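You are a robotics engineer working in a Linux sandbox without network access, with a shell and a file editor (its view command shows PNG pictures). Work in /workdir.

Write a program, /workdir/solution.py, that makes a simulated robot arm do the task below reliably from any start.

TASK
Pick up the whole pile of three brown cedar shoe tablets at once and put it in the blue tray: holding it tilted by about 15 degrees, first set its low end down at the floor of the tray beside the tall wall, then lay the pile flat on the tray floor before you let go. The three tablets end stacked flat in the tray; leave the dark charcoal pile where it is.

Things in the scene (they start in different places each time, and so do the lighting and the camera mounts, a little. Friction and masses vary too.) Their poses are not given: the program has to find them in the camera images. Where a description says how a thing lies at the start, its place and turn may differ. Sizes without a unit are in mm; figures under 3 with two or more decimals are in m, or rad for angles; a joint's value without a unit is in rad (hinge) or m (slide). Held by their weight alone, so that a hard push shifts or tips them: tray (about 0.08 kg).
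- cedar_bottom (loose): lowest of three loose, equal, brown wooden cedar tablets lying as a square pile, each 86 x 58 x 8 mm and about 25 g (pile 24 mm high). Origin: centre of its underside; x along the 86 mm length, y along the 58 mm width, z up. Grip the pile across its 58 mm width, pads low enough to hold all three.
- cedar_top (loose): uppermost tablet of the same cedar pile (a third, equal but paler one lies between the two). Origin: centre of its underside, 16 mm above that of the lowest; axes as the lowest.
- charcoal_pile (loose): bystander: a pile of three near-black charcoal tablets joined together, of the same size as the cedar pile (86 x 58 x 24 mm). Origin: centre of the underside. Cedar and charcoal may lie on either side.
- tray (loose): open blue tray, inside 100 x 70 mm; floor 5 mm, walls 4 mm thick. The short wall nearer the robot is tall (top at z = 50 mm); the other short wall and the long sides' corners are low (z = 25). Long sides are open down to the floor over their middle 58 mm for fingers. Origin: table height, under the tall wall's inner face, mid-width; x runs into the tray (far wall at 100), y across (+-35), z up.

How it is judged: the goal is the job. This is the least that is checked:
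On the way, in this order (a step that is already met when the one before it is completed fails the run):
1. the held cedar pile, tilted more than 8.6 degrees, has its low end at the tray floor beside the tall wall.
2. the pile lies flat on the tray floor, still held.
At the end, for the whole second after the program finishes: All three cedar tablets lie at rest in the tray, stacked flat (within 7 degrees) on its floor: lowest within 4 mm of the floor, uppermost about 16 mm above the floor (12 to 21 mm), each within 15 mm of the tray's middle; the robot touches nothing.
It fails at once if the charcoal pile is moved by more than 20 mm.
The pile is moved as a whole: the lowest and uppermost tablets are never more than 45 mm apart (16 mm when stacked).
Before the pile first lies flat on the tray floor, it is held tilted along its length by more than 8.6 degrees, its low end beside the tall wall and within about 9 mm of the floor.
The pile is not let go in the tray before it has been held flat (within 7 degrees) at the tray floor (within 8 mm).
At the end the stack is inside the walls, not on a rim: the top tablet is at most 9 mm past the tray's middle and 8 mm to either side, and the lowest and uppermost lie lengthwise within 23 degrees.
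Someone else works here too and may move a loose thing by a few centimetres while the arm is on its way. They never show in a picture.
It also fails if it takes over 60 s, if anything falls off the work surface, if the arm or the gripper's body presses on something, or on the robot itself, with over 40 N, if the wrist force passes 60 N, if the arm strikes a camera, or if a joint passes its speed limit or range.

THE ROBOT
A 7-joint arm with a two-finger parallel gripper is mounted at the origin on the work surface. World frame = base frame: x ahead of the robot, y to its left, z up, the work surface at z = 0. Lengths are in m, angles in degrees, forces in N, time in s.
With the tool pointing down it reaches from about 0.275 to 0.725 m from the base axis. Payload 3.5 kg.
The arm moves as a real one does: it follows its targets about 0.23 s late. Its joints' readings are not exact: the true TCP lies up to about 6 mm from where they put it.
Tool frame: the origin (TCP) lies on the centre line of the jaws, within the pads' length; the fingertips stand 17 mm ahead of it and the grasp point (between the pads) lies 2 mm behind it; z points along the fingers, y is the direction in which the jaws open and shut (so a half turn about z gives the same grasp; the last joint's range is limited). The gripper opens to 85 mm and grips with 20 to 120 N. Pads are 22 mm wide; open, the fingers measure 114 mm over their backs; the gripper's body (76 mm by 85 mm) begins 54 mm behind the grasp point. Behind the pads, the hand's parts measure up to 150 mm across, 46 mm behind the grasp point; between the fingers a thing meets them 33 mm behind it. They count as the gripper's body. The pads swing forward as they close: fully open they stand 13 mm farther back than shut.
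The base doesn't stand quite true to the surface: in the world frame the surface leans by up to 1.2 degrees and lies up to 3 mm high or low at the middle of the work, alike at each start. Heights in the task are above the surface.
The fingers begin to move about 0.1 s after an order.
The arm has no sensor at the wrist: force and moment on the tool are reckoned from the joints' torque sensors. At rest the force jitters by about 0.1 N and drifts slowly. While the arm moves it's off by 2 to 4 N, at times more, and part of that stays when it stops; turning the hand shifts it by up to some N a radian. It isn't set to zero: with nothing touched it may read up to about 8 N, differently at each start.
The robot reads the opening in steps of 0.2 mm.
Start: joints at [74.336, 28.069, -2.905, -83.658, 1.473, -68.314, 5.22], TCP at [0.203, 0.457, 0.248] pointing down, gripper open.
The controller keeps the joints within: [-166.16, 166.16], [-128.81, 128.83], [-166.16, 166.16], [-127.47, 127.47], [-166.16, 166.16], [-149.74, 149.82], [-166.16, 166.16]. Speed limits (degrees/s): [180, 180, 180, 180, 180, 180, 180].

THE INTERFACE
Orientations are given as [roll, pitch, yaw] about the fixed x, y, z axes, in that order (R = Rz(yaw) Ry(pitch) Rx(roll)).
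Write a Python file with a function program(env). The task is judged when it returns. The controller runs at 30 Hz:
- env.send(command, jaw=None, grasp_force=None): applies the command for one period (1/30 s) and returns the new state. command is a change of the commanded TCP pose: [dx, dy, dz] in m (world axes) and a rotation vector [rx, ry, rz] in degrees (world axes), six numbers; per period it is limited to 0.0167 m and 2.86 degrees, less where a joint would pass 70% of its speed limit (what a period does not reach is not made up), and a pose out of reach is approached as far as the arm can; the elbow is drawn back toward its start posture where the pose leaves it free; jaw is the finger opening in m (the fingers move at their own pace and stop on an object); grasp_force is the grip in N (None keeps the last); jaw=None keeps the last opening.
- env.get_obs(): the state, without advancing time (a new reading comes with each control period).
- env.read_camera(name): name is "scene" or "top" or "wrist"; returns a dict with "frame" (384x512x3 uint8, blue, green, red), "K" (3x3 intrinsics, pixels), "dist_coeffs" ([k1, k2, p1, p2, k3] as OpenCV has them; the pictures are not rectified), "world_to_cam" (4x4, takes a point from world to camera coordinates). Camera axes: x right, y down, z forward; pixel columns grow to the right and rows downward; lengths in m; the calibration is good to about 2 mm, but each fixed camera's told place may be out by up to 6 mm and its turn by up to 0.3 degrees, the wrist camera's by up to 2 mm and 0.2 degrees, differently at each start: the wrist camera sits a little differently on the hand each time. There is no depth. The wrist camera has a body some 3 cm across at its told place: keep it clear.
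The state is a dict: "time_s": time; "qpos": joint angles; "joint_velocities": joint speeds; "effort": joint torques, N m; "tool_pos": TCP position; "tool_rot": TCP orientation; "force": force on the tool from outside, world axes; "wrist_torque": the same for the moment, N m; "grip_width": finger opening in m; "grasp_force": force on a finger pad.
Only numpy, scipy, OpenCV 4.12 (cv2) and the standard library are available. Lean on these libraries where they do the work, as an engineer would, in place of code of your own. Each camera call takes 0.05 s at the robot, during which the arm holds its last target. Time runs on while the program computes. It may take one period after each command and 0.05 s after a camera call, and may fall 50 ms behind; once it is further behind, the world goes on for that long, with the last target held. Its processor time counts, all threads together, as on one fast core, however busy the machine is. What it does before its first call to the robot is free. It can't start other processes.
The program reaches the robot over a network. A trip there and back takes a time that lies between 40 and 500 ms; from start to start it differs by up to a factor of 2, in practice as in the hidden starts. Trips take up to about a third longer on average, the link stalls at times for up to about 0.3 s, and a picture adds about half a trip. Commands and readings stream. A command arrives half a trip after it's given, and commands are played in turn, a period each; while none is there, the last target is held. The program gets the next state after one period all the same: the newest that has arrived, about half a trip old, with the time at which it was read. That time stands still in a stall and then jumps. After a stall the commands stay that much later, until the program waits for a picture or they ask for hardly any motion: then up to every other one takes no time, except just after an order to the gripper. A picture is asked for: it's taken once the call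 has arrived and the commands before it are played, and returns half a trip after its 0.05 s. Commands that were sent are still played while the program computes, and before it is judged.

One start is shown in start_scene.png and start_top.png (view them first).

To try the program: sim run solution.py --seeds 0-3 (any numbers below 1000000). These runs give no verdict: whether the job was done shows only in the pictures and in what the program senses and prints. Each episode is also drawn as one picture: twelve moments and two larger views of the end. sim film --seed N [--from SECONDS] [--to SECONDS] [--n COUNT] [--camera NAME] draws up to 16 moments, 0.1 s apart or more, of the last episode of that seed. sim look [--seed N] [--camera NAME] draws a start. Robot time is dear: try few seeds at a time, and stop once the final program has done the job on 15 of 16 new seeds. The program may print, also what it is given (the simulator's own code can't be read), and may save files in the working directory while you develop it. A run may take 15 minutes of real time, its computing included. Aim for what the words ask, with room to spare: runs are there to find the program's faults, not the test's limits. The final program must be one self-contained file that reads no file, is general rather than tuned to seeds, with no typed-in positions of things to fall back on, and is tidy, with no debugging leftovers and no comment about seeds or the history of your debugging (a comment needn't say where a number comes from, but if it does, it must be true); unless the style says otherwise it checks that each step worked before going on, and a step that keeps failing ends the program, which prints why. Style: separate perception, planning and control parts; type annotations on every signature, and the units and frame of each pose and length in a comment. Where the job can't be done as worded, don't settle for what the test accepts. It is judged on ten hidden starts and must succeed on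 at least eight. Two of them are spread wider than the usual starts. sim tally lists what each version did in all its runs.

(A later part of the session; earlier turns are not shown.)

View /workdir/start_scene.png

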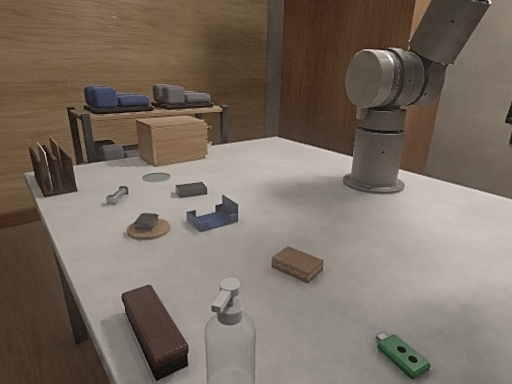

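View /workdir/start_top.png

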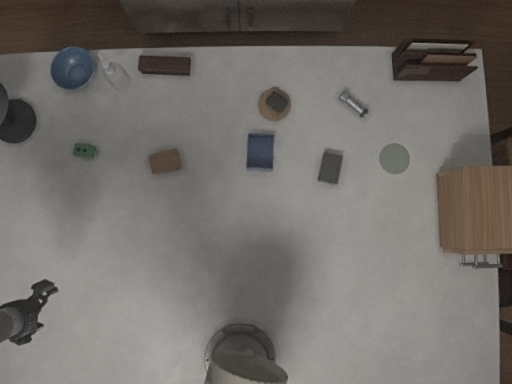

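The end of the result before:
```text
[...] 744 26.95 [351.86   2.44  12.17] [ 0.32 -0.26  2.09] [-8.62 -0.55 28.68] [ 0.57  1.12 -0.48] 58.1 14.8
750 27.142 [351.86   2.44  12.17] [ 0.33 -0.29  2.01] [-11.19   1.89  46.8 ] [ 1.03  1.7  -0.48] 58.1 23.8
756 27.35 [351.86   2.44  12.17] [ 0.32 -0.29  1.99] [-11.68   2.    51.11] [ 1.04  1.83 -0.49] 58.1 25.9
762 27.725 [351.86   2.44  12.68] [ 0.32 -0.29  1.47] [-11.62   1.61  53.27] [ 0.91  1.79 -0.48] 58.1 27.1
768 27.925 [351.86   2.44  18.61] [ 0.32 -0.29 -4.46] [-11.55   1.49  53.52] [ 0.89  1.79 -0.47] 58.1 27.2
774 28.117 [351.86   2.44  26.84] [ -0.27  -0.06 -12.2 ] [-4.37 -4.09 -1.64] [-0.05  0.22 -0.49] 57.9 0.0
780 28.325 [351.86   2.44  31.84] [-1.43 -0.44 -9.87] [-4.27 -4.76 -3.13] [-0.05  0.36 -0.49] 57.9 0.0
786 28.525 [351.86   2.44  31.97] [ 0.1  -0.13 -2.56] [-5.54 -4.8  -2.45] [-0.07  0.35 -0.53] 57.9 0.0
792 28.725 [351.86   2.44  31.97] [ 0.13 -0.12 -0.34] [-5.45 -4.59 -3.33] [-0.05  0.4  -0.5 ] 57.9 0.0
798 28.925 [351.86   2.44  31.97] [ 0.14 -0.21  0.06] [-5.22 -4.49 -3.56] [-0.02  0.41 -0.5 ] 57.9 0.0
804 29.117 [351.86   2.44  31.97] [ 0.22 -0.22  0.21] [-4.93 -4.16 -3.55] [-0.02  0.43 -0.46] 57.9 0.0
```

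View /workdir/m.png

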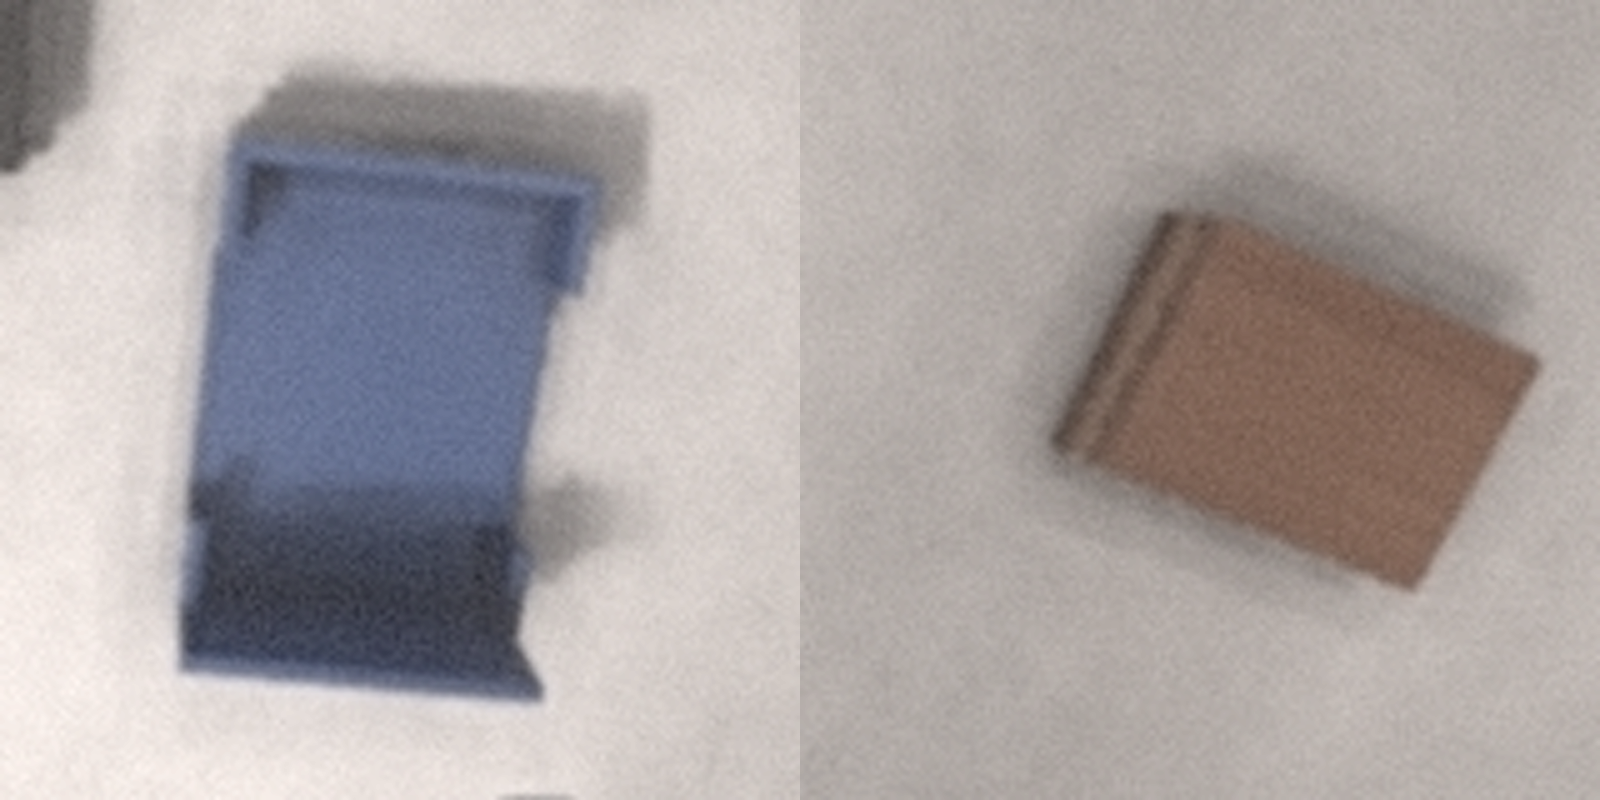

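```bash
cd /workdir; cat > col.py <<'E'
import cv2,numpy as np,pickle
np.set_printoptions(precision=2,suppress=True,linewidth=160)
log,sh=pickle.load(open('d/p1.pkl','rb'))
ims=[cv2.imread(f'pics/look_{i}.png') for i in range(1,7)]+[cv2.imread('start_top.png'),sh[3][1]['frame'],sh[4][1]['frame']]
out=[]
for im in ims:
    f=cv2.GaussianBlur(im.astype('f4'),(0,0),1)
    g=f.mean(2);w=np.median(f[g>np.median(g)],0);f=f/w*w.mean()
    s=(f[...,2]-f[...,0])/(f.mean(2)+10); t=(f[...,2]-f[...,1])/(f.mean(2)+10)
    o=im.copy();o[s>.15]=(0,120,255);o[s>.25]=(0,0,255);o[s<-.15]=(255,255,0);o[s<-.25]=(255,0,0);out.append(o)
    print(w)
    n,l,st,c=cv2.connectedComponentsWithStats((abs(s)>.18).astype('u1'))
    for i in range(1,n):
        if 200<st[i,4]<8000: print('  ',c[i].round(),st[i,4],np.median(f[l==i],0),np.median(s[l==i]).round(2),np.median(t[l==i]).round(2))
cv2.imwrite('m.png',np.vstack([np.hstack(out[i:i+3]) for i in (0,3,6)]))
E
python3 col.py
```

View /workdir/m.png

```text
[135.13 139.42 140.82]
   [74. 68.] 1411 [83.87 68.93 52.59] -0.41 -0.21
   [167.  63.] 615 [39.95 44.48 54.7 ] 0.26 0.18
   [240.  95.] 538 [ 75.66  90.26 101.57] 0.25 0.11
   [189. 198.] 937 [79.09 57.03 46.64] -0.51 -0.16
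   [318. 198.] 587 [52.55 63.63 82.3 ] 0.4 0.25
   [509. 322.] 521 [30.22 38.05 44.65] 0.32 0.19
[115.76 117.81 119.33]
   [76. 59.] 1508 [77.07 63.05 49.46] -0.4 -0.2
   [169.  59.] 784 [37.31 42.05 53.05] 0.29 0.2
   [221.  83.] 492 [72.61 85.57 97.1 ] 0.26 0.12
   [231. 160.] 897 [67.72 48.09 39.61] -0.49 -0.14
   [330. 159.] 606 [49.4  62.66 80.59] 0.43 0.25
[120.45 126.91 128.48]
   [86. 53.] 1178 [82.1  64.5  50.23] -0.42 -0.18
   [184.  54.] 625 [57.99 61.69 73.92] 0.21 0.16
   [262.  66.] 514 [ 78.4   88.06 100.61] 0.23 0.12
   [268. 162.] 989 [88.65 61.25 49.44] -0.55 -0.16
   [482. 211.] 5348 [ 78.37  94.73 110.86] 0.31 0.15
   [318. 179.] 579 [61.53 72.36 89.92] 0.34 0.21
   [509. 344.] 381 [18.74 25.76 34.77] 0.4 0.23
[128.83 132.11 137.23]
   [85. 65.] 1356 [59.36 47.35 34.81] -0.42 -0.21
   [176.  64.] 763 [41.84 47.22 58.53] 0.28 0.19
   [236.  78.] 530 [64.49 76.84 87.27] 0.25 0.12
   [263. 163.] 935 [85.97 64.74 51.81] -0.5 -0.18
   [305. 161.] 571 [ 73.19  86.99 105.89] 0.34 0.2
   [481. 217.] 5552 [ 72.5   91.1  108.58] 0.34 0.17
   [510. 335.] 308 [25.78 31.36 37.81] 0.28 0.15
[117.96 122.54 122.62]
   [72. 61.] 1549 [68.96 54.82 41.76] -0.45 -0.21
   [166.  57.] 838 [31.17 36.14 46.77] 0.31 0.21
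   [214.  93.] 498 [66.72 79.61 91.54] 0.25 0.12
   [251. 145.] 964 [78.1  53.31 42.28] -0.57 -0.16
   [165. 155.] 569 [59.16 70.06 87.37] 0.35 0.21
   [508. 342.] 658 [22.44 27.84 35.02] 0.33 0.19
[124.84 127.85 129.29]
   [73. 62.] 1466 [55.34 44.01 33.93] -0.4 -0.18
   [166.  59.] 657 [34.49 38.19 46.01] 0.24 0.16
   [248.  96.] 375 [74.37 85.74 98.36] 0.24 0.12
   [183. 130.] 571 [53.05 63.93 78.52] 0.35 0.2
   [254. 166.] 794 [71.45 57.15 51.47] -0.28 -0.08
   [483. 233.] 6975 [ 80.39  95.65 111.38] 0.29 0.14
[135.74 139.99 142.78]
   [72. 68.] 1420 [85.44 69.91 56.83] -0.35 -0.15
   [164.  64.] 602 [42.01 45.47 55.37] 0.23 0.17
   [269. 109.] 303 [75.01 85.15 97.47] 0.22 0.12
   [260. 151.] 750 [79.92 64.93 58.56] -0.27 -0.08
   [164. 161.] 478 [59.98 68.32 80.12] 0.26 0.15
   [506. 357.] 578 [46.29 53.23 63.64] 0.27 0.16
[136.68 139.65 144.94]
   [294. 172.] 7035 [87.91 69.54 61.4 ] -0.32 -0.09
[133.73 136.62 141.83]
   [114. 157.] 7028 [88.57 67.68 58.97] -0.38 -0.11
   [449. 149.] 4005 [55.84 63.07 77.47] 0.29 0.19
```

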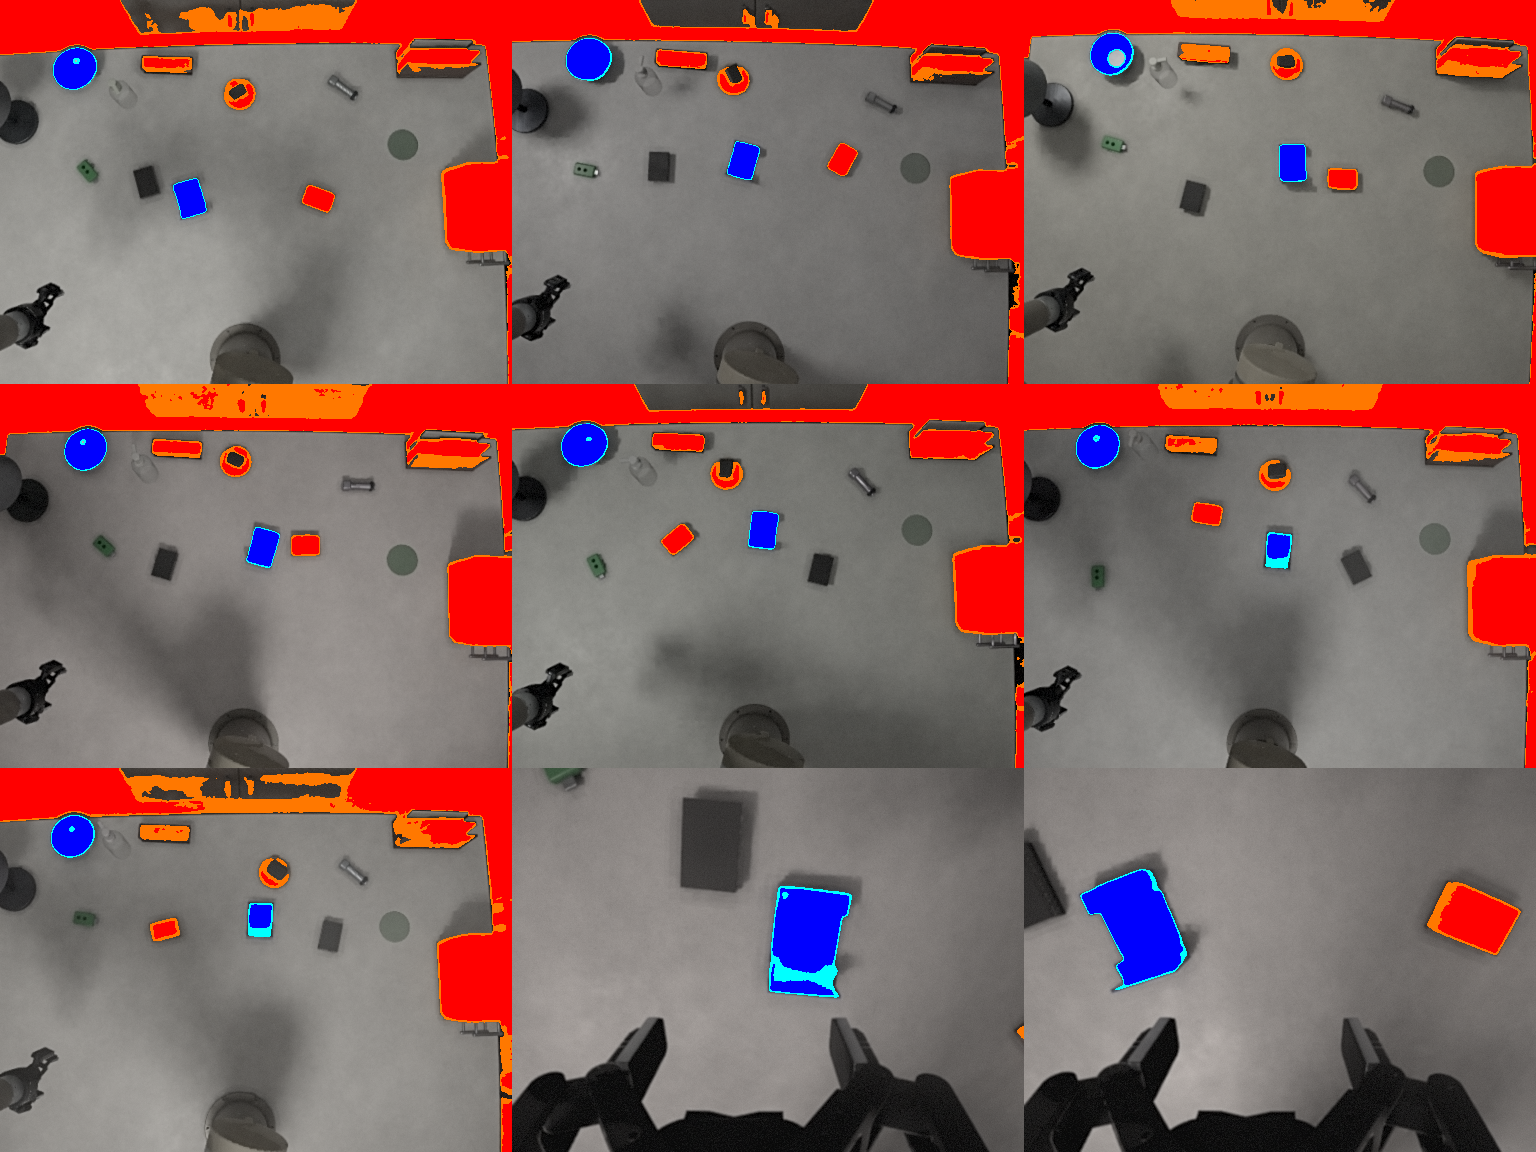

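```bash
cd /workdir; cat > solution.py <<'E'
"""Move the pile of cedar tablets into the blue tray: low end first, then flat.

Conventions: lengths in m, angles in rad, forces in N and times in s unless a
comment says otherwise. A Pose is a 4x4 transform (translation in m) from a
thing's own frame to the world (= robot base) frame, unless its name or comment
gives another parent frame.
    pile frame: centre of the underside, x along the length, z up
    tray frame: under the tall wall's inner face, x into the tray, z up
    tool frame: TCP, z along the fingers, y along the jaws, wrist camera at +x
"""
from collections import deque
from dataclasses import dataclass
from itertools import product
from typing import Any, Callable, Optional, Sequence

import cv2
import numpy as np
from scipy.ndimage import gaussian_filter1d, map_coordinates
from scipy.optimize import least_squares
from scipy.spatial.transform import Rotation

Array = np.ndarray
Pose = np.ndarray
Span = tuple[float, float]  # lower and upper bound, m


class StepFailed(Exception):
    """A step did not have the effect it should have; the text says why."""


# ------------------------------------------------------------------ geometry

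PILE_LENGTH, PILE_WIDTH, PILE_HEIGHT = 0.086, 0.058, 0.024  # m
TRAY_LENGTH, TRAY_FLOOR, TALL_WALL = 0.100, 0.005, 0.050  # m: inside length, two heights


def make_pose(shift: Sequence[float] = (0, 0, 0), turn: Sequence[float] = (0, 0, 0)) -> Pose:
    """Pose from a translation (m) and a rotation vector (rad), both in the parent frame."""
    pose = np.eye(4)
    pose[:3, :3] = Rotation.from_rotvec(turn).as_matrix()
    pose[:3, 3] = shift
    return pose


def displaced(pose: Pose, step: Array) -> Pose:
    """`pose` shifted by step[:3] (m) and turned about its origin by step[3:] (rad), world axes."""
    result = make_pose(pose[:3, 3] + step[:3], step[3:])
    result[:3, :3] = result[:3, :3] @ pose[:3, :3]
    return result


def difference(start: Pose, end: Pose) -> Array:
    """The step (m and rad, world axes) that `displaced` needs to take `start` to `end`."""
    turn = Rotation.from_matrix(end[:3, :3] @ start[:3, :3].T).as_rotvec()
    return np.r_[end[:3, 3] - start[:3, 3], turn]


def is_near(first: Pose, second: Pose, distance: float, angle: float) -> bool:
    """Whether two poses agree within `distance` (m) and `angle` (rad)."""
    step = difference(first, second)
    return bool(np.linalg.norm(step[:3]) < distance and np.linalg.norm(step[3:]) < angle)


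def raised(pose: Pose, height: float) -> Pose:
    """`pose` shifted by `height` (m) along world z."""
    return make_pose((0, 0, height)) @ pose


def transform(pose: Pose, points: Array) -> Array:
    """Points (... x 3, m) taken from the frame of `pose` to its parent frame."""
    return points @ pose[:3, :3].T + pose[:3, 3]


def box(x: Span, y: Span, z: Span) -> Array:
    """The 8 corners (m) of an axis-aligned box."""
    return np.array(list(product(x, y, z)))


def fingertip_reach(opening: float) -> float:
    """Tool z (m) of the fingertips at a jaw opening (m): the pads swing on a link."""
    link, shut_sine, shut_reach = 0.057, -0.096, 0.017  # m, sine of the link's angle, m
    sine = shut_sine + opening / 2 / link
    return shut_reach - link * float(np.sqrt(1 - shut_sine**2) - np.sqrt(1 - sine**2))


def hand_boxes(opening: float) -> Array:
    """Boxes (m, tool frame) around what the wrist camera sees of the hand at an opening (m)."""
    tip, pad = fingertip_reach(opening), opening / 2
    boxes = [box((-0.040, 0.040), (-0.075, 0.075), (-0.100, -0.062))]
    for side in (-1, 1):
        boxes.append(box((-0.013, 0.013), (side * (pad - 0.002), side * (pad + 0.016)),
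                         (tip - 0.040, tip + 0.002)))
        boxes.append(box((-0.021, 0.021), (side * 0.010, side * (pad + 0.036)),
                         (-0.075, tip - 0.038)))
    return np.array(boxes)


@dataclass(frozen=True)
class Shape:
    """A thing to be found: a union of boxes of one hue."""
    name: str
    boxes: Array  # n x 8 x 3 corners, m, in the thing's frame
    redness: int  # +1 if redder than the grey table, -1 if bluer


PILE = Shape("cedar pile", np.array([
    box((-PILE_LENGTH / 2, PILE_LENGTH / 2), (-PILE_WIDTH / 2, PILE_WIDTH / 2), (0, PILE_HEIGHT)),
]), +1)
TRAY = Shape("tray", np.array([
    box((-0.004, 0.104), (-0.039, 0.039), (0, TRAY_FLOOR)),
    box((-0.004, 0.0), (-0.039, 0.039), (0, TALL_WALL)),
    box((0.100, 0.104), (-0.039, 0.039), (0, 0.025)),
    *(box(x, y, (0, 0.025)) for x in ((-0.004, 0.021), (0.079, 0.104))
      for y in ((-0.039, -0.035), (0.035, 0.039))),
]), -1)


# ---------------------------------------------------------------- perception

MIN_SATURATION = 0.12  # (red - blue) / brightness that tells a hue from grey
MIN_OVERLAP = 0.7  # intersection over union of a blob and the shape's silhouette
MIN_AGREEMENT = 0.6  # share of a shape's visible outline that must lie on an edge
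MIN_OUTLINE = 15  # outline points a picture must show to count
# Spread (3 x m, 3 x rad; world axes) of a pose about its prior.
ON_TABLE = np.array([0.05, 0.05, 0.006, 0.015, 0.015, 0.5])
AS_PLACED = np.array([0.003, 0.003, 0.002, 0.005, 0.005, 0.05])


class View:
    """One rectified picture, reduced to its red-blue contrast against the table."""

    def __init__(self, shot: dict[str, Any], occluders: Sequence[Array] = ()) -> None:
        """`occluders`: corners (m, world frame) of boxes that hide what is behind them."""
        self.intrinsics = np.asarray(shot["K"], float)
        self.world_to_cam: Pose = np.asarray(shot["world_to_cam"], float)
        frame = shot["frame"]
        maps = cv2.initUndistortRectifyMap(self.intrinsics, np.asarray(shot["dist_coeffs"]), None,
                                           self.intrinsics, frame.shape[1::-1], cv2.CV_32FC1)
        image = cv2.remap(frame.astype(np.float32), *maps, cv2.INTER_LINEAR,
                          borderMode=cv2.BORDER_REPLICATE)
        samples = cv2.resize(image, (64, 48), interpolation=cv2.INTER_AREA).reshape(-1, 3)
        table = samples[samples.sum(1) >= np.percentile(samples.sum(1), 65)]
        white = np.median(table / table.mean(1, keepdims=True), axis=0)
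        blue, green, red = cv2.split((image / white).astype(np.float32))
        self.chroma = red - blue  # zero on the table, lit or shaded
        self.saturation = cv2.GaussianBlur(self.chroma, (0, 0), 1.2) / (
            cv2.GaussianBlur((blue + green + red) / 3, (0, 0), 1.2) + 10)
        self.clear = np.ones(self.chroma.shape, bool)
        self.clear = ~self.silhouette(occluders)

    def project(self, points: Array) -> Array:
        """Pixels of points (... x 3, m, world frame)."""
        rays = transform(self.world_to_cam, points) @ self.intrinsics.T
        return rays[..., :2] / np.maximum(rays[..., 2:], 1e-3)

    def back_project(self, pixel: Array, height: float) -> Array:
        """The point (m, world frame) at world z = `height` (m) that a pixel shows."""
        camera = np.linalg.inv(self.world_to_cam)
        ray = camera[:3, :3] @ np.linalg.solve(self.intrinsics, np.r_[pixel, 1])
        return camera[:3, 3] + ray * (height - camera[2, 3]) / ray[2]

    def silhouette(self, boxes: Sequence[Array]) -> Array:
        """Mask of the clear pixels that boxes (corners in m, world frame) cover."""
        mask = np.zeros(self.clear.shape, np.uint8)
        for corners in boxes:
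            hull = cv2.convexHull(np.round(self.project(corners) * 8).astype(np.int32))
            cv2.fillConvexPoly(mask, hull, 1, shift=3)
        return mask.view(bool) & self.clear


def centroid(mask: Array) -> Optional[Array]:
    """Mean pixel of a mask, None if it is empty."""
    moments = cv2.moments(mask.view(np.uint8), True)
    return np.array([moments["m10"], moments["m01"]]) / moments["m00"] if moments["m00"] else None


def match_blob(view: View, shape: Shape, blob: Array) -> tuple[float, Pose]:
    """Overlap and world pose of the shape, standing on the table, that best covers a blob.

    The shape's x axis is taken to point away from the robot: that is how the tray
    stands, and the pile looks the same after a half turn.
    """
    middle = shape.boxes[0].mean(axis=0)  # m, shape frame
    spot = view.back_project(centroid(blob), middle[2])  # m, world frame
    area = np.count_nonzero(blob)

    def attempt(yaw: float) -> tuple[float, float, Pose]:
        """Overlap, yaw (rad) and world pose once the centroids are aligned."""
        pose = make_pose(spot, (0, 0, yaw)) @ make_pose(-middle)
        seen = centroid(view.silhouette(transform(pose, shape.boxes)))
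        if seen is not None:
            pose[:3, 3] += spot - view.back_project(seen, middle[2])
        mask = view.silhouette(transform(pose, shape.boxes))
        shared = np.count_nonzero(mask & blob)
        return shared / (np.count_nonzero(mask) + area - shared), yaw, pose

    yaw = float(np.arctan2(spot[1], spot[0]))
    for offsets in (range(-84, 85, 14), range(-9, 10, 3)):  # degrees
        overlap, yaw, pose = max((attempt(yaw + np.radians(d)) for d in offsets),
                                 key=lambda result: result[0])
    return overlap, pose


def detect(view: View, shape: Shape, around: Sequence[float], radius: float) -> Pose:
    """Rough world pose of the shape, sought within `radius` (m) of `around` (world x, y in m)."""
    mask = (shape.redness * view.saturation > MIN_SATURATION) & view.clear
    count, labels, stats, centres = cv2.connectedComponentsWithStats(mask.view(np.uint8))
    best_overlap, best = MIN_OVERLAP, None
    for label in range(1, count):
        spot = view.back_project(centres[label], 0.0)  # m, world frame
        area = stats[label, cv2.CC_STAT_AREA]
        if area < 100 or np.linalg.norm(spot[:2] - around) > radius:
            continue
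        centred = shape.boxes + spot - shape.boxes[0].mean(axis=0)
        if not 0.4 < np.count_nonzero(view.silhouette(centred)) / area < 2.5:
            continue
        overlap, pose = match_blob(view, shape, labels == label)
        if overlap > best_overlap:
            best_overlap, best = overlap, pose
    if best is None:
        raise StepFailed(f"the {shape.name} is not to be seen")
    return best


def outline(view: View, shape: Shape, pose: Pose) -> tuple[Array, Array]:
    """Points (m, shape frame) along the shape's unhidden outline, and their outward pixel normals."""
    points, normals, hulls = [], [], []
    for corners in shape.boxes:
        pixels = view.project(transform(pose, corners))
        order = cv2.convexHull(pixels.astype(np.float32)).ravel()
        sides = np.roll(pixels[order], -1, axis=0) - pixels[order]
        lengths = np.linalg.norm(sides, axis=1)
        outward = np.c_[sides[:, 1], -sides[:, 0]] / lengths[:, None]
        hulls.append((outward, (outward * pixels[order]).sum(axis=1)))
        for start, end, length, normal in zip(order, np.roll(order, -1), lengths, outward):
            shares = np.arange(3.0, min(length, 1000) - 2.5, 3.0)[:, None] / length
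            points.append(corners[start] + shares * (corners[end] - corners[start]))
            normals.append(np.tile(normal, (len(shares), 1)))
    points, normals = np.vstack(points), np.vstack(normals)
    pixels = view.project(transform(pose, points))
    keep = np.zeros(len(points), bool)
    keep[np.unique(np.round(pixels / 3), axis=0, return_index=True)[1]] = True
    for gap, (outward, limits) in product((0.1, 3.0), hulls):  # gap in pixels
        keep &= ((pixels + gap * normals) @ outward.T > limits).any(axis=1)
    for gap in (-5.0, 0.0, 5.0):
        keep &= map_coordinates(view.clear.view(np.uint8), (pixels + gap * normals).T[::-1], order=0) > 0
    return points[keep], normals[keep]


def find_edges(view: View, shape: Shape, pixels: Array, normals: Array, reach: float) -> Array:
    """How far out along each normal (pixels, up to `reach`) the shape's hue ends; NaN if nowhere."""
    pitch, margin = 0.25, 12  # pixels per sample; samples looked at on either side of an edge
    offsets = np.arange(-reach - margin * pitch, reach + (margin + 0.5) * pitch, pitch)
    grid = pixels[:, None] + offsets[:, None] * normals[:, None]
    along = normals[:, None, ::-1] * (1, -1)

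    def profile(image: Array) -> Array:
        """The image along each normal, averaged over a strip five pixels wide."""
        return shape.redness * np.mean([
            map_coordinates(image, (grid + k * along).T[::-1], order=1, mode="nearest").T
            for k in (-2, -1, 0, 1, 2)], axis=0)

    fall = -gaussian_filter1d(profile(view.chroma), 0.8 / pitch, axis=1, order=1, mode="nearest")
    saturation = profile(view.saturation)
    inside, outside = saturation[:, :-2 * margin], saturation[:, 2 * margin:]
    before, here, after = (fall[:, margin + k:len(offsets) - margin + k] for k in (-1, 0, 1))
    valid = ((here > before) & (here >= after) & (inside > 0.7 * MIN_SATURATION)
             & (outside < 0.5 * inside) & (outside < MIN_SATURATION))
    rows, best = np.arange(len(pixels)), np.where(valid, here, -np.inf).argmax(axis=1)
    before, here, after = before[rows, best], here[rows, best], after[rows, best]
    peak = 0.5 * (after - before) / np.maximum(2 * here - before - after, 1e-9)
    return np.where(valid.any(axis=1), offsets[best + margin] + pitch * peak, np.nan)


def refine(views: Sequence[View], shape: Shape, prior: Pose, spread: Array) -> Pose:
    """World pose that lays the shape's outline on the edges in all views; `spread` as ON_TABLE."""
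    unknowns = np.zeros(7)  # the step from `prior` in units of `spread`; edge bias in pixels
    for reach in (8.0, 4.0, 2.5):  # pixels
        pose = displaced(prior, unknowns[:6] * spread)
        matches = []
        for view in views:
            points, normals = outline(view, shape, pose)
            pixels = view.project(transform(pose, points))
            edges = find_edges(view, shape, pixels, normals, reach)
            found = np.isfinite(edges)
            matches.append((view, points[found], normals[found],
                            ((pixels * normals).sum(axis=1) + edges)[found]))

        def residuals(values: Array) -> Array:
            """Outline errors in pixels, followed by the departures from the prior."""
            trial = displaced(prior, values[:6] * spread)
            errors = [(view.project(transform(trial, points)) * normals).sum(axis=1) + values[6] - target
                      for view, points, normals, target in matches]
            return np.concatenate([*errors, values[:6], values[6:] / 0.3])

        unknowns = least_squares(residuals, unknowns, loss="soft_l1", f_scale=0.5,
                                 ftol=1e-4, max_nfev=15).x
    return displaced(prior, unknowns[:6] * spread)


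def agreement(view: View, shape: Shape, pose: Pose) -> float:
    """Share of the outline of the shape at a world pose that the picture confirms."""
    points, normals = outline(view, shape, pose)
    if len(points) < MIN_OUTLINE:
        return 0.0
    edges = find_edges(view, shape, view.project(transform(pose, points)), normals, 2.0)
    return float(np.isfinite(edges).mean())


def measure(views: Sequence[View], shape: Shape, prior: Pose, spread: Array) -> Pose:
    """As `refine`, but fails unless every view bears the result out."""
    pose = refine(views, shape, prior, spread)
    if min(agreement(view, shape, pose) for view in views) < MIN_AGREEMENT:
        raise StepFailed(f"the {shape.name} is not where it was expected")
    return pose


# ------------------------------------------------------------------ planning

TILT = np.radians(15)  # of the pile when its low end is set down
LOW_END_GAP = 0.0098  # m, tray x of the low bottom edge: shares the slack between both short walls
JAW_OPEN = 0.074  # m, opening on the way down around the pile
JAW_RELEASE = 0.070  # m, opening for letting go in the tray
GRIP_FORCE = 45.0  # N
TIP_CLEARANCE = 0.0018  # m, closed fingertips above the pile's underside
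TOUCH_MARGIN = 0.004  # m, how far the true table may be from where it was seen
FLOOR_MARGIN = 0.0025  # m, the same for the tray floor
TEST_LIFT = 0.018  # m, low enough to set the pile back if a tablet stays behind
CARRY_HEIGHT = 0.10  # m, of the pile's underside: clear of the tall wall
WORK_CENTRE, WORK_RADIUS = (0.0, 0.0), 0.80  # m, world frame: the disc in which things are sought


def tool_over(thing: Pose, offset: Sequence[float]) -> Pose:
    """Tool pose at `offset` (m, the thing's frame), pointing down, its x along the thing's x."""
    return thing @ make_pose(offset, (np.pi, 0, 0))


def levelled(pose: Pose) -> Pose:
    """The upright pose with the same origin and heading."""
    return make_pose(pose[:3, 3], (0, 0, np.arctan2(pose[1, 0], pose[0, 0])))


def pile_stations() -> list[Callable[[Pose], Pose]]:
    """Tool poses, as functions of the pile's pose, to look from; the last straddles the pile."""
    straddle = fingertip_reach(JAW_OPEN) + TOUCH_MARGIN  # m, TCP above the table
    return [lambda pile: tool_over(levelled(pile), (-0.05, 0, 0.15)),
            lambda pile: tool_over(pile, (0, 0, 0.065)),
            lambda pile: tool_over(pile, (0, 0, straddle))]


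def placing_pose(tray: Pose, pile_in_tool: Pose, tilt: float, height: float) -> Pose:
    """Tool pose that holds the pile at `tilt` (rad), its low edge `height` (m) over the tray floor."""
    pile = (tray @ make_pose((LOW_END_GAP, 0, TRAY_FLOOR + height), (0, -tilt, 0))
            @ make_pose((PILE_LENGTH / 2, 0, 0)))
    return pile @ np.linalg.inv(pile_in_tool)


def tray_stations(pile_in_tool: Pose, side: float) -> list[Callable[[Pose], Pose]]:
    """Tool poses, as functions of the tray's pose, from which it is seen past the held pile.

    The first lies toward `side` (the sign of tray y); the last is the start of the way down.
    """
    return [lambda tray: tool_over(levelled(tray), (-0.025, side * 0.06, 0.19)),
            lambda tray: tool_over(levelled(tray), (-0.030, -side * 0.03, 0.13)),
            lambda tray: placing_pose(tray, pile_in_tool, TILT, TALL_WALL + 0.005)]


def smooth_shares(duration: float) -> Array:
    """Progress from 0 to 1, one value per period, of a smooth move lasting `duration` (s)."""
    phase = np.linspace(0, 1, max(int(np.ceil(duration / PERIOD)), 1) + 1)[1:]
    return (1 - np.cos(np.pi * phase)) / 2


# ------------------------------------------------------------------- control

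PERIOD = 1 / 30  # s
FAST, CAREFUL = 0.25, 0.04  # m/s, mean speed of a move
TURN_RATE = np.radians(40)  # rad/s, mean
CREEP = 0.002  # m/s, toward a contact
MAX_LEAD = 0.0011  # m, of the target over the last reading while creeping: bounds the force
TOUCH_FORCE, BUMP_FORCE = 4.0, 12.0  # N, change of force that means a contact, wanted or not


class Arm:
    """The robot, with a record of the tool pose last commanded (world frame)."""

    def __init__(self, env: Any) -> None:
        self.env = env
        self.state: dict[str, Any] = env.get_obs()
        self.target: Pose = self.pose
        self.forces: deque[Array] = deque([np.asarray(self.state["force"])], maxlen=5)

    @property
    def pose(self) -> Pose:
        """The tool pose last read."""
        turn = Rotation.from_euler("xyz", self.state["tool_rot"], degrees=True)
        return make_pose(self.state["tool_pos"], turn.as_rotvec())

    @property
    def time(self) -> float:
        """When the last reading was taken (s)."""
        return float(self.state["time_s"])

    @property
    def opening(self) -> float:
        """The jaw opening last read (m)."""
        return float(self.state["grip_width"])

    @property
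    def force(self) -> Array:
        """Force on the tool (N, world axes), smoothed; it includes an unknown offset."""
        return np.mean(self.forces, axis=0)

    def step(self, target: Pose, jaw: Optional[float] = None) -> None:
        """Command a tool pose, and perhaps an opening (m), for one period."""
        change = difference(self.target, target)
        self.state = self.env.send(np.r_[change[:3], np.degrees(change[3:])].tolist(),
                                   jaw=jaw, grasp_force=GRIP_FORCE)
        self.target = target
        self.forces.append(np.asarray(self.state["force"]))

    def wait(self, duration: float, until: Callable[[], bool] = lambda: False) -> bool:
        """Hold the target until a condition holds (True) or for `duration` (s) of readings."""
        end = self.time + duration
        while not until():
            if self.time >= end:
                return False
            self.step(self.target)
        return True

    def at_rest(self) -> bool:
        """Whether the joints have all but stopped."""
        return bool(np.abs(self.state["joint_velocities"]).max() < 1.0)  # degrees/s

    def follow(self, path: Sequence[Pose], guarded: bool) -> None:
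        """Play tool poses, one per period; if `guarded`, back off and fail on a bump."""
        unloaded = self.force
        for target in path:
            self.step(target)
            if guarded and np.linalg.norm(self.state["force"] - unloaded) > BUMP_FORCE:
                self.glide(raised(self.pose, 0.005), FAST)
                raise StepFailed("the hand or the pile bumped into something")

    def glide(self, goal: Pose, speed: float, guarded: bool = False) -> None:
        """Command a straight move to a tool pose at a mean `speed` (m/s), without waiting for it."""
        start, change = self.target, difference(self.target, goal)
        distance, angle = np.linalg.norm(change[:3]), np.linalg.norm(change[3:])
        duration = max(distance / speed, angle / TURN_RATE, 2.5 * np.sqrt(distance), 1.5 * np.sqrt(angle))
        self.follow([displaced(start, share * change) for share in smooth_shares(duration)], guarded)

    def move(self, goal: Pose, speed: float, guarded: bool = False) -> None:
        """Move straight to a tool pose and come to rest there, making up for what was cut short."""
        def arrived() -> bool:
            """Whether the arm rests at the goal."""
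            return self.at_rest() and is_near(self.pose, goal, 0.001, 0.004)

        for _ in range(3):
            self.glide(goal, speed, guarded)
            if self.wait(1.0, arrived) or self.wait(0.3, self.at_rest) and arrived():
                return
            self.target = self.pose
        raise StepFailed("the arm does not reach its goal")

    def touch_down(self, depth: float) -> Pose:
        """Creep down by at most `depth` (m) until something pushes back; the tool pose there."""
        start, unloaded, deadline = self.target, self.force[2], self.time + 2.0 + 2 * depth / CREEP
        while self.state["force"][2] - unloaded < TOUCH_FORCE:
            if self.pose[2, 3] < start[2, 3] - depth or self.time > deadline:
                raise StepFailed("no contact where one was expected")
            lagging = self.pose[2, 3] - self.target[2, 3] > MAX_LEAD
            self.step(self.target if lagging else raised(self.target, -CREEP * PERIOD))
        contact = raised(start, self.pose[2, 3] - start[2, 3])
        self.step(contact)
        return contact

    def set_jaw(self, opening: float) -> None:
        """Open the fingers to `opening` (m) and check that they get there."""
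        self.step(self.target, jaw=opening)
        if not self.wait(2.0, lambda: abs(self.opening - opening) < 0.001):
            raise StepFailed("the fingers do not open")

    def holds_pile(self) -> bool:
        """Whether the fingers press on something as wide as the pile."""
        return abs(self.opening - PILE_WIDTH) < 0.003 and self.state["grasp_force"] > 0.5 * GRIP_FORCE

    def look(self, pile_in_tool: Optional[Pose] = None) -> View:
        """A wrist picture, with the hand and a held pile (its pose in the tool frame) masked out."""
        shot = self.env.read_camera("wrist")
        self.state = self.env.get_obs()
        occluders = list(transform(self.pose, hand_boxes(self.opening)))
        if pile_in_tool is not None:
            occluders.append(transform(self.pose @ pile_in_tool, 1.04 * PILE.boxes[0]))
        return View(shot, occluders)


# ---------------------------------------------------------------------- task

ATTEMPTS = 3
SEARCH_RADIUS = 0.12  # m, around the place where a thing was last seen
TIME_LIMIT = 50.0  # s, after which no step is tried anew


class Job:
    """The steps of the task, and the latest world poses of the pile and the tray."""

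    def __init__(self, env: Any) -> None:
        self.arm = Arm(env)
        overview = View(env.read_camera("top"))
        self.seen: dict[str, Pose] = {
            shape.name: detect(overview, shape, WORK_CENTRE, WORK_RADIUS) for shape in (PILE, TRAY)}
        self.pile_in_tool: Optional[Pose] = None  # tool frame; None while the hand is empty

    def retry(self, step: Callable[[], None]) -> None:
        """Run a step; after a failure rise clear of everything and try it again."""
        for attempt in range(1, ATTEMPTS + 1):
            try:
                return step()
            except StepFailed as failure:
                if attempt == ATTEMPTS or self.arm.time > TIME_LIMIT:
                    raise StepFailed(f"{step.__name__} failed {attempt} time(s): {failure}") from failure
                print(f"{step.__name__}: {failure}; trying again")
                self.rise()

    def rise(self) -> None:
        """Lift the hand straight up to carrying height."""
        self.arm.glide(raised(self.arm.target, max(CARRY_HEIGHT - self.arm.target[2, 3], 0)), FAST)

    def approach(self, shape: Shape, stations: Sequence[Callable[[Pose], Pose]]) -> Pose:
        """Visit the stations, refining the shape's world pose at each; fails if it has been moved."""
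        views: list[View] = []
        pose = self.seen[shape.name]
        for station in stations:
            goal = station(pose)
            low = goal[2, 3] < TALL_WALL
            self.arm.move(goal, CAREFUL if low else FAST, guarded=low)
            views.append(self.arm.look(self.pile_in_tool))
            if len(views) == 1:
                pose = detect(views[0], shape, transform(pose, shape.boxes[0].mean(axis=0))[:2], SEARCH_RADIUS)
                self.seen[shape.name] = pose
            pose = self.seen[shape.name] = measure(views, shape, levelled(pose), ON_TABLE)
        return pose

    def pick(self) -> None:
        """Find the pile, feel for the table beside it, grip all three tablets and lift them."""
        arm = self.arm
        arm.step(arm.target, jaw=JAW_OPEN)
        pile = self.approach(PILE, pile_stations())
        contact = arm.touch_down(2 * TOUCH_MARGIN)
        swing = fingertip_reach(PILE_WIDTH) - fingertip_reach(JAW_OPEN)  # m
        height = (np.linalg.inv(pile) @ contact)[2, 3] + swing + TIP_CLEARANCE  # m, pile frame
        grasp = tool_over(pile, (0, 0, height))
        arm.move(grasp, CAREFUL)
        try:
            self.grip(pile)
        except StepFailed:
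            arm.move(grasp, CAREFUL)
            arm.set_jaw(JAW_OPEN)
            raise

    def grip(self, pile: Pose) -> None:
        """Close on the pile (world pose), lift it a little and measure how it sits in the hand."""
        arm = self.arm
        arm.step(arm.target, jaw=0.0)
        if not arm.wait(2.0, arm.holds_pile):
            raise StepFailed("the fingers did not close on the pile")
        arm.wait(0.2)
        expected = np.linalg.inv(arm.pose) @ pile  # tool frame
        arm.move(raised(arm.target, TEST_LIFT), CAREFUL)
        held = measure([arm.look()], PILE, arm.pose @ expected, AS_PLACED)
        if not (arm.holds_pile() and is_near(held, arm.pose @ expected, 0.006, 0.1)):
            raise StepFailed("the pile did not come up with the hand")
        self.pile_in_tool = np.linalg.inv(arm.pose) @ held

    def set_low_end_down(self) -> None:
        """Find the tray and lower the tilted pile until its low end meets the floor."""
        arm = self.arm
        side = np.copysign(1, (np.linalg.inv(self.seen[TRAY.name]) @ arm.target)[1, 3])
        tray = self.approach(TRAY, tray_stations(self.pile_in_tool, side))
        if not arm.holds_pile():
            raise StepFailed("the pile is no longer held")
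        arm.move(placing_pose(tray, self.pile_in_tool, TILT, FLOOR_MARGIN), CAREFUL, guarded=True)
        start = arm.target
        contact = arm.touch_down(3 * FLOOR_MARGIN)
        self.seen[TRAY.name] = raised(tray, FLOOR_MARGIN + contact[2, 3] - start[2, 3])
        arm.wait(0.5)

    def lay_flat(self) -> None:
        """Turn the pile about its low edge until it is level with the floor, then seat it."""
        arm, tray = self.arm, self.seen[TRAY.name]
        relief = 0.0008  # m, by which the edge is eased off the floor so that the turn cannot jam
        arm.follow([placing_pose(tray, self.pile_in_tool, (1 - share) * TILT, share * relief)
                    for share in smooth_shares(2.0)], guarded=True)
        arm.move(arm.target, CAREFUL)
        arm.touch_down(2 * FLOOR_MARGIN)
        arm.wait(0.7)
        if not (arm.holds_pile()
                and is_near(arm.pose, placing_pose(tray, self.pile_in_tool, 0, 0), 0.003, 0.03)):
            raise StepFailed("the pile is not held flat on the tray floor")

    def place(self) -> None:
        """Bring the held pile to lie flat in the tray."""
        self.set_low_end_down()
        self.lay_flat()

    def release(self) -> None:
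        """Let go, withdraw, and check in a picture that the pile lies in the tray."""
        arm, tray = self.arm, self.seen[TRAY.name]
        expected = arm.pose @ self.pile_in_tool
        arm.set_jaw(JAW_RELEASE)
        self.pile_in_tool = None
        arm.glide(raised(arm.target, 0.06), 2 * CAREFUL)
        arm.move(tool_over(tray, (-0.02, 0, 0.13)), FAST)
        pile = measure([arm.look()], PILE, expected, AS_PLACED)
        if not is_near(pile, tray @ make_pose((TRAY_LENGTH / 2, 0, TRAY_FLOOR)), 0.008, 0.1):
            raise StepFailed("the pile does not lie flat in the middle of the tray")


def program(env: Any) -> None:
    """Do the task, or print why it could not be done."""
    try:
        job = Job(env)
        job.retry(job.pick)
        job.rise()
        job.retry(job.place)
        job.release()
    except StepFailed as failure:
        print(f"Stopped: {failure}")
    else:
        print("Done: the cedar pile lies flat in the tray.")
E
cat > viz.py <<'E'
import cv2,numpy as np,pickle,time
from solution import *
np.set_printoptions(precision=2,suppress=True,linewidth=160)
def fmt(p): return np.r_[p[:3,3]*1e3,Rotation.from_matrix(p[:3,:3]).as_euler('xyz',degrees=True)]
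def draw(shot,v,items,S=2):
    im=cv2.undistort(shot['frame'],shot['K'],shot['dist_coeffs']);im=cv2.convertScaleAbs(im,alpha=1.4)
    im[~v.clear,1]=np.minimum(im[~v.clear,1].astype(int)+25,255)
    im=cv2.resize(im,None,fx=S,fy=S,interpolation=cv2.INTER_CUBIC)
    for sh,p in items:
        pts,n=outline(v,sh,p);px=v.project(transform(p,pts));e=find_edges(v,sh,px,n,2.0)
        for a,b in zip(px,e): cv2.circle(im,tuple(np.round(((a+.5)*S-.5)*8).astype(int).tolist()),8,(0,0,255) if np.isnan(b) else (0,255,0) if abs(b)<.7 else (0,255,255),-1,cv2.LINE_AA,3)
    return im
def tool(s): return make_pose(s['tool_pos'],Rotation.from_euler('xyz',s['tool_rot'],degrees=True).as_rotvec())
if __name__=='__main__':
    log,sh=pickle.load(open('d/p1.pkl','rb'))
    t=time.time();v=View(sh[0][1]);P={s.name:detect(v,s,(0,0),.8) for s in(PILE,TRAY)};print(time.time()-t,[fmt(p) for p in P.values()])
    V={i:View(sh[i][1],transform(tool(sh[i][2]),hand_boxes(sh[i][2]['grip_width']))) for i in (3,4,7,8)}
    for s,ids in((PILE,[4]),(TRAY,[3]),(TRAY,[4]),(TRAY,[3,4])):
        t=time.time();p=detect(V[ids[0]],s,P[s.name][:2,3],.15);t1=time.time();q=refine([V[i] for i in ids],s,p,ON_TABLE);print(s.name,ids,fmt(p),fmt(q),[agreement(V[i],s,q) for i in ids],t1-t,time.time()-t1);P[s.name]=q
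    ims=[draw(sh[i][1],V[i],[(s,P[s.name]) for s in(PILE,TRAY)]) for i in V]
    cv2.imwrite('m.png',np.vstack([np.hstack(ims[:2]),np.hstack(ims[2:])]))
E
python3 viz.py
```

View /workdir/m.png

```text
0.056404829025268555 [array([ 458.18, -215.41,    0.  ,    0.  ,    0.  , -112.25]), array([418.75, 147.84,  -0.  ,   0.  ,   0.  ,  16.25])]
Traceback (most recent call last):
  File "/workdir/viz.py", line 19, in <module>
    t=time.time();p=detect(V[ids[0]],s,P[s.name][:2,3],.15);t1=time.time();q=refine([V[i] for i in ids],s,p,ON_TABLE);print(s.name,ids,fmt(p),fmt(q),[agreement(V[i],s,q) for i in ids],t1-t,time.time()-t1);P[s.name]=q
                                                                             ~~~~~~^^^^^^^^^^^^^^^^^^^^^^^^^^^^^^^^^^
  File "/workdir/solution.py", line 282, in refine
    points, normals = outline(view, shape, pose)
                      ~~~~~~~^^^^^^^^^^^^^^^^^^^
  File "/workdir/solution.py", line 231, in outline
    sides = np.roll(pixels[order], -1, axis=0) - pixels[order]
                    ~~~~~~^^^^^^^
IndexError: arrays used as indices must be of integer (or boolean) type
```

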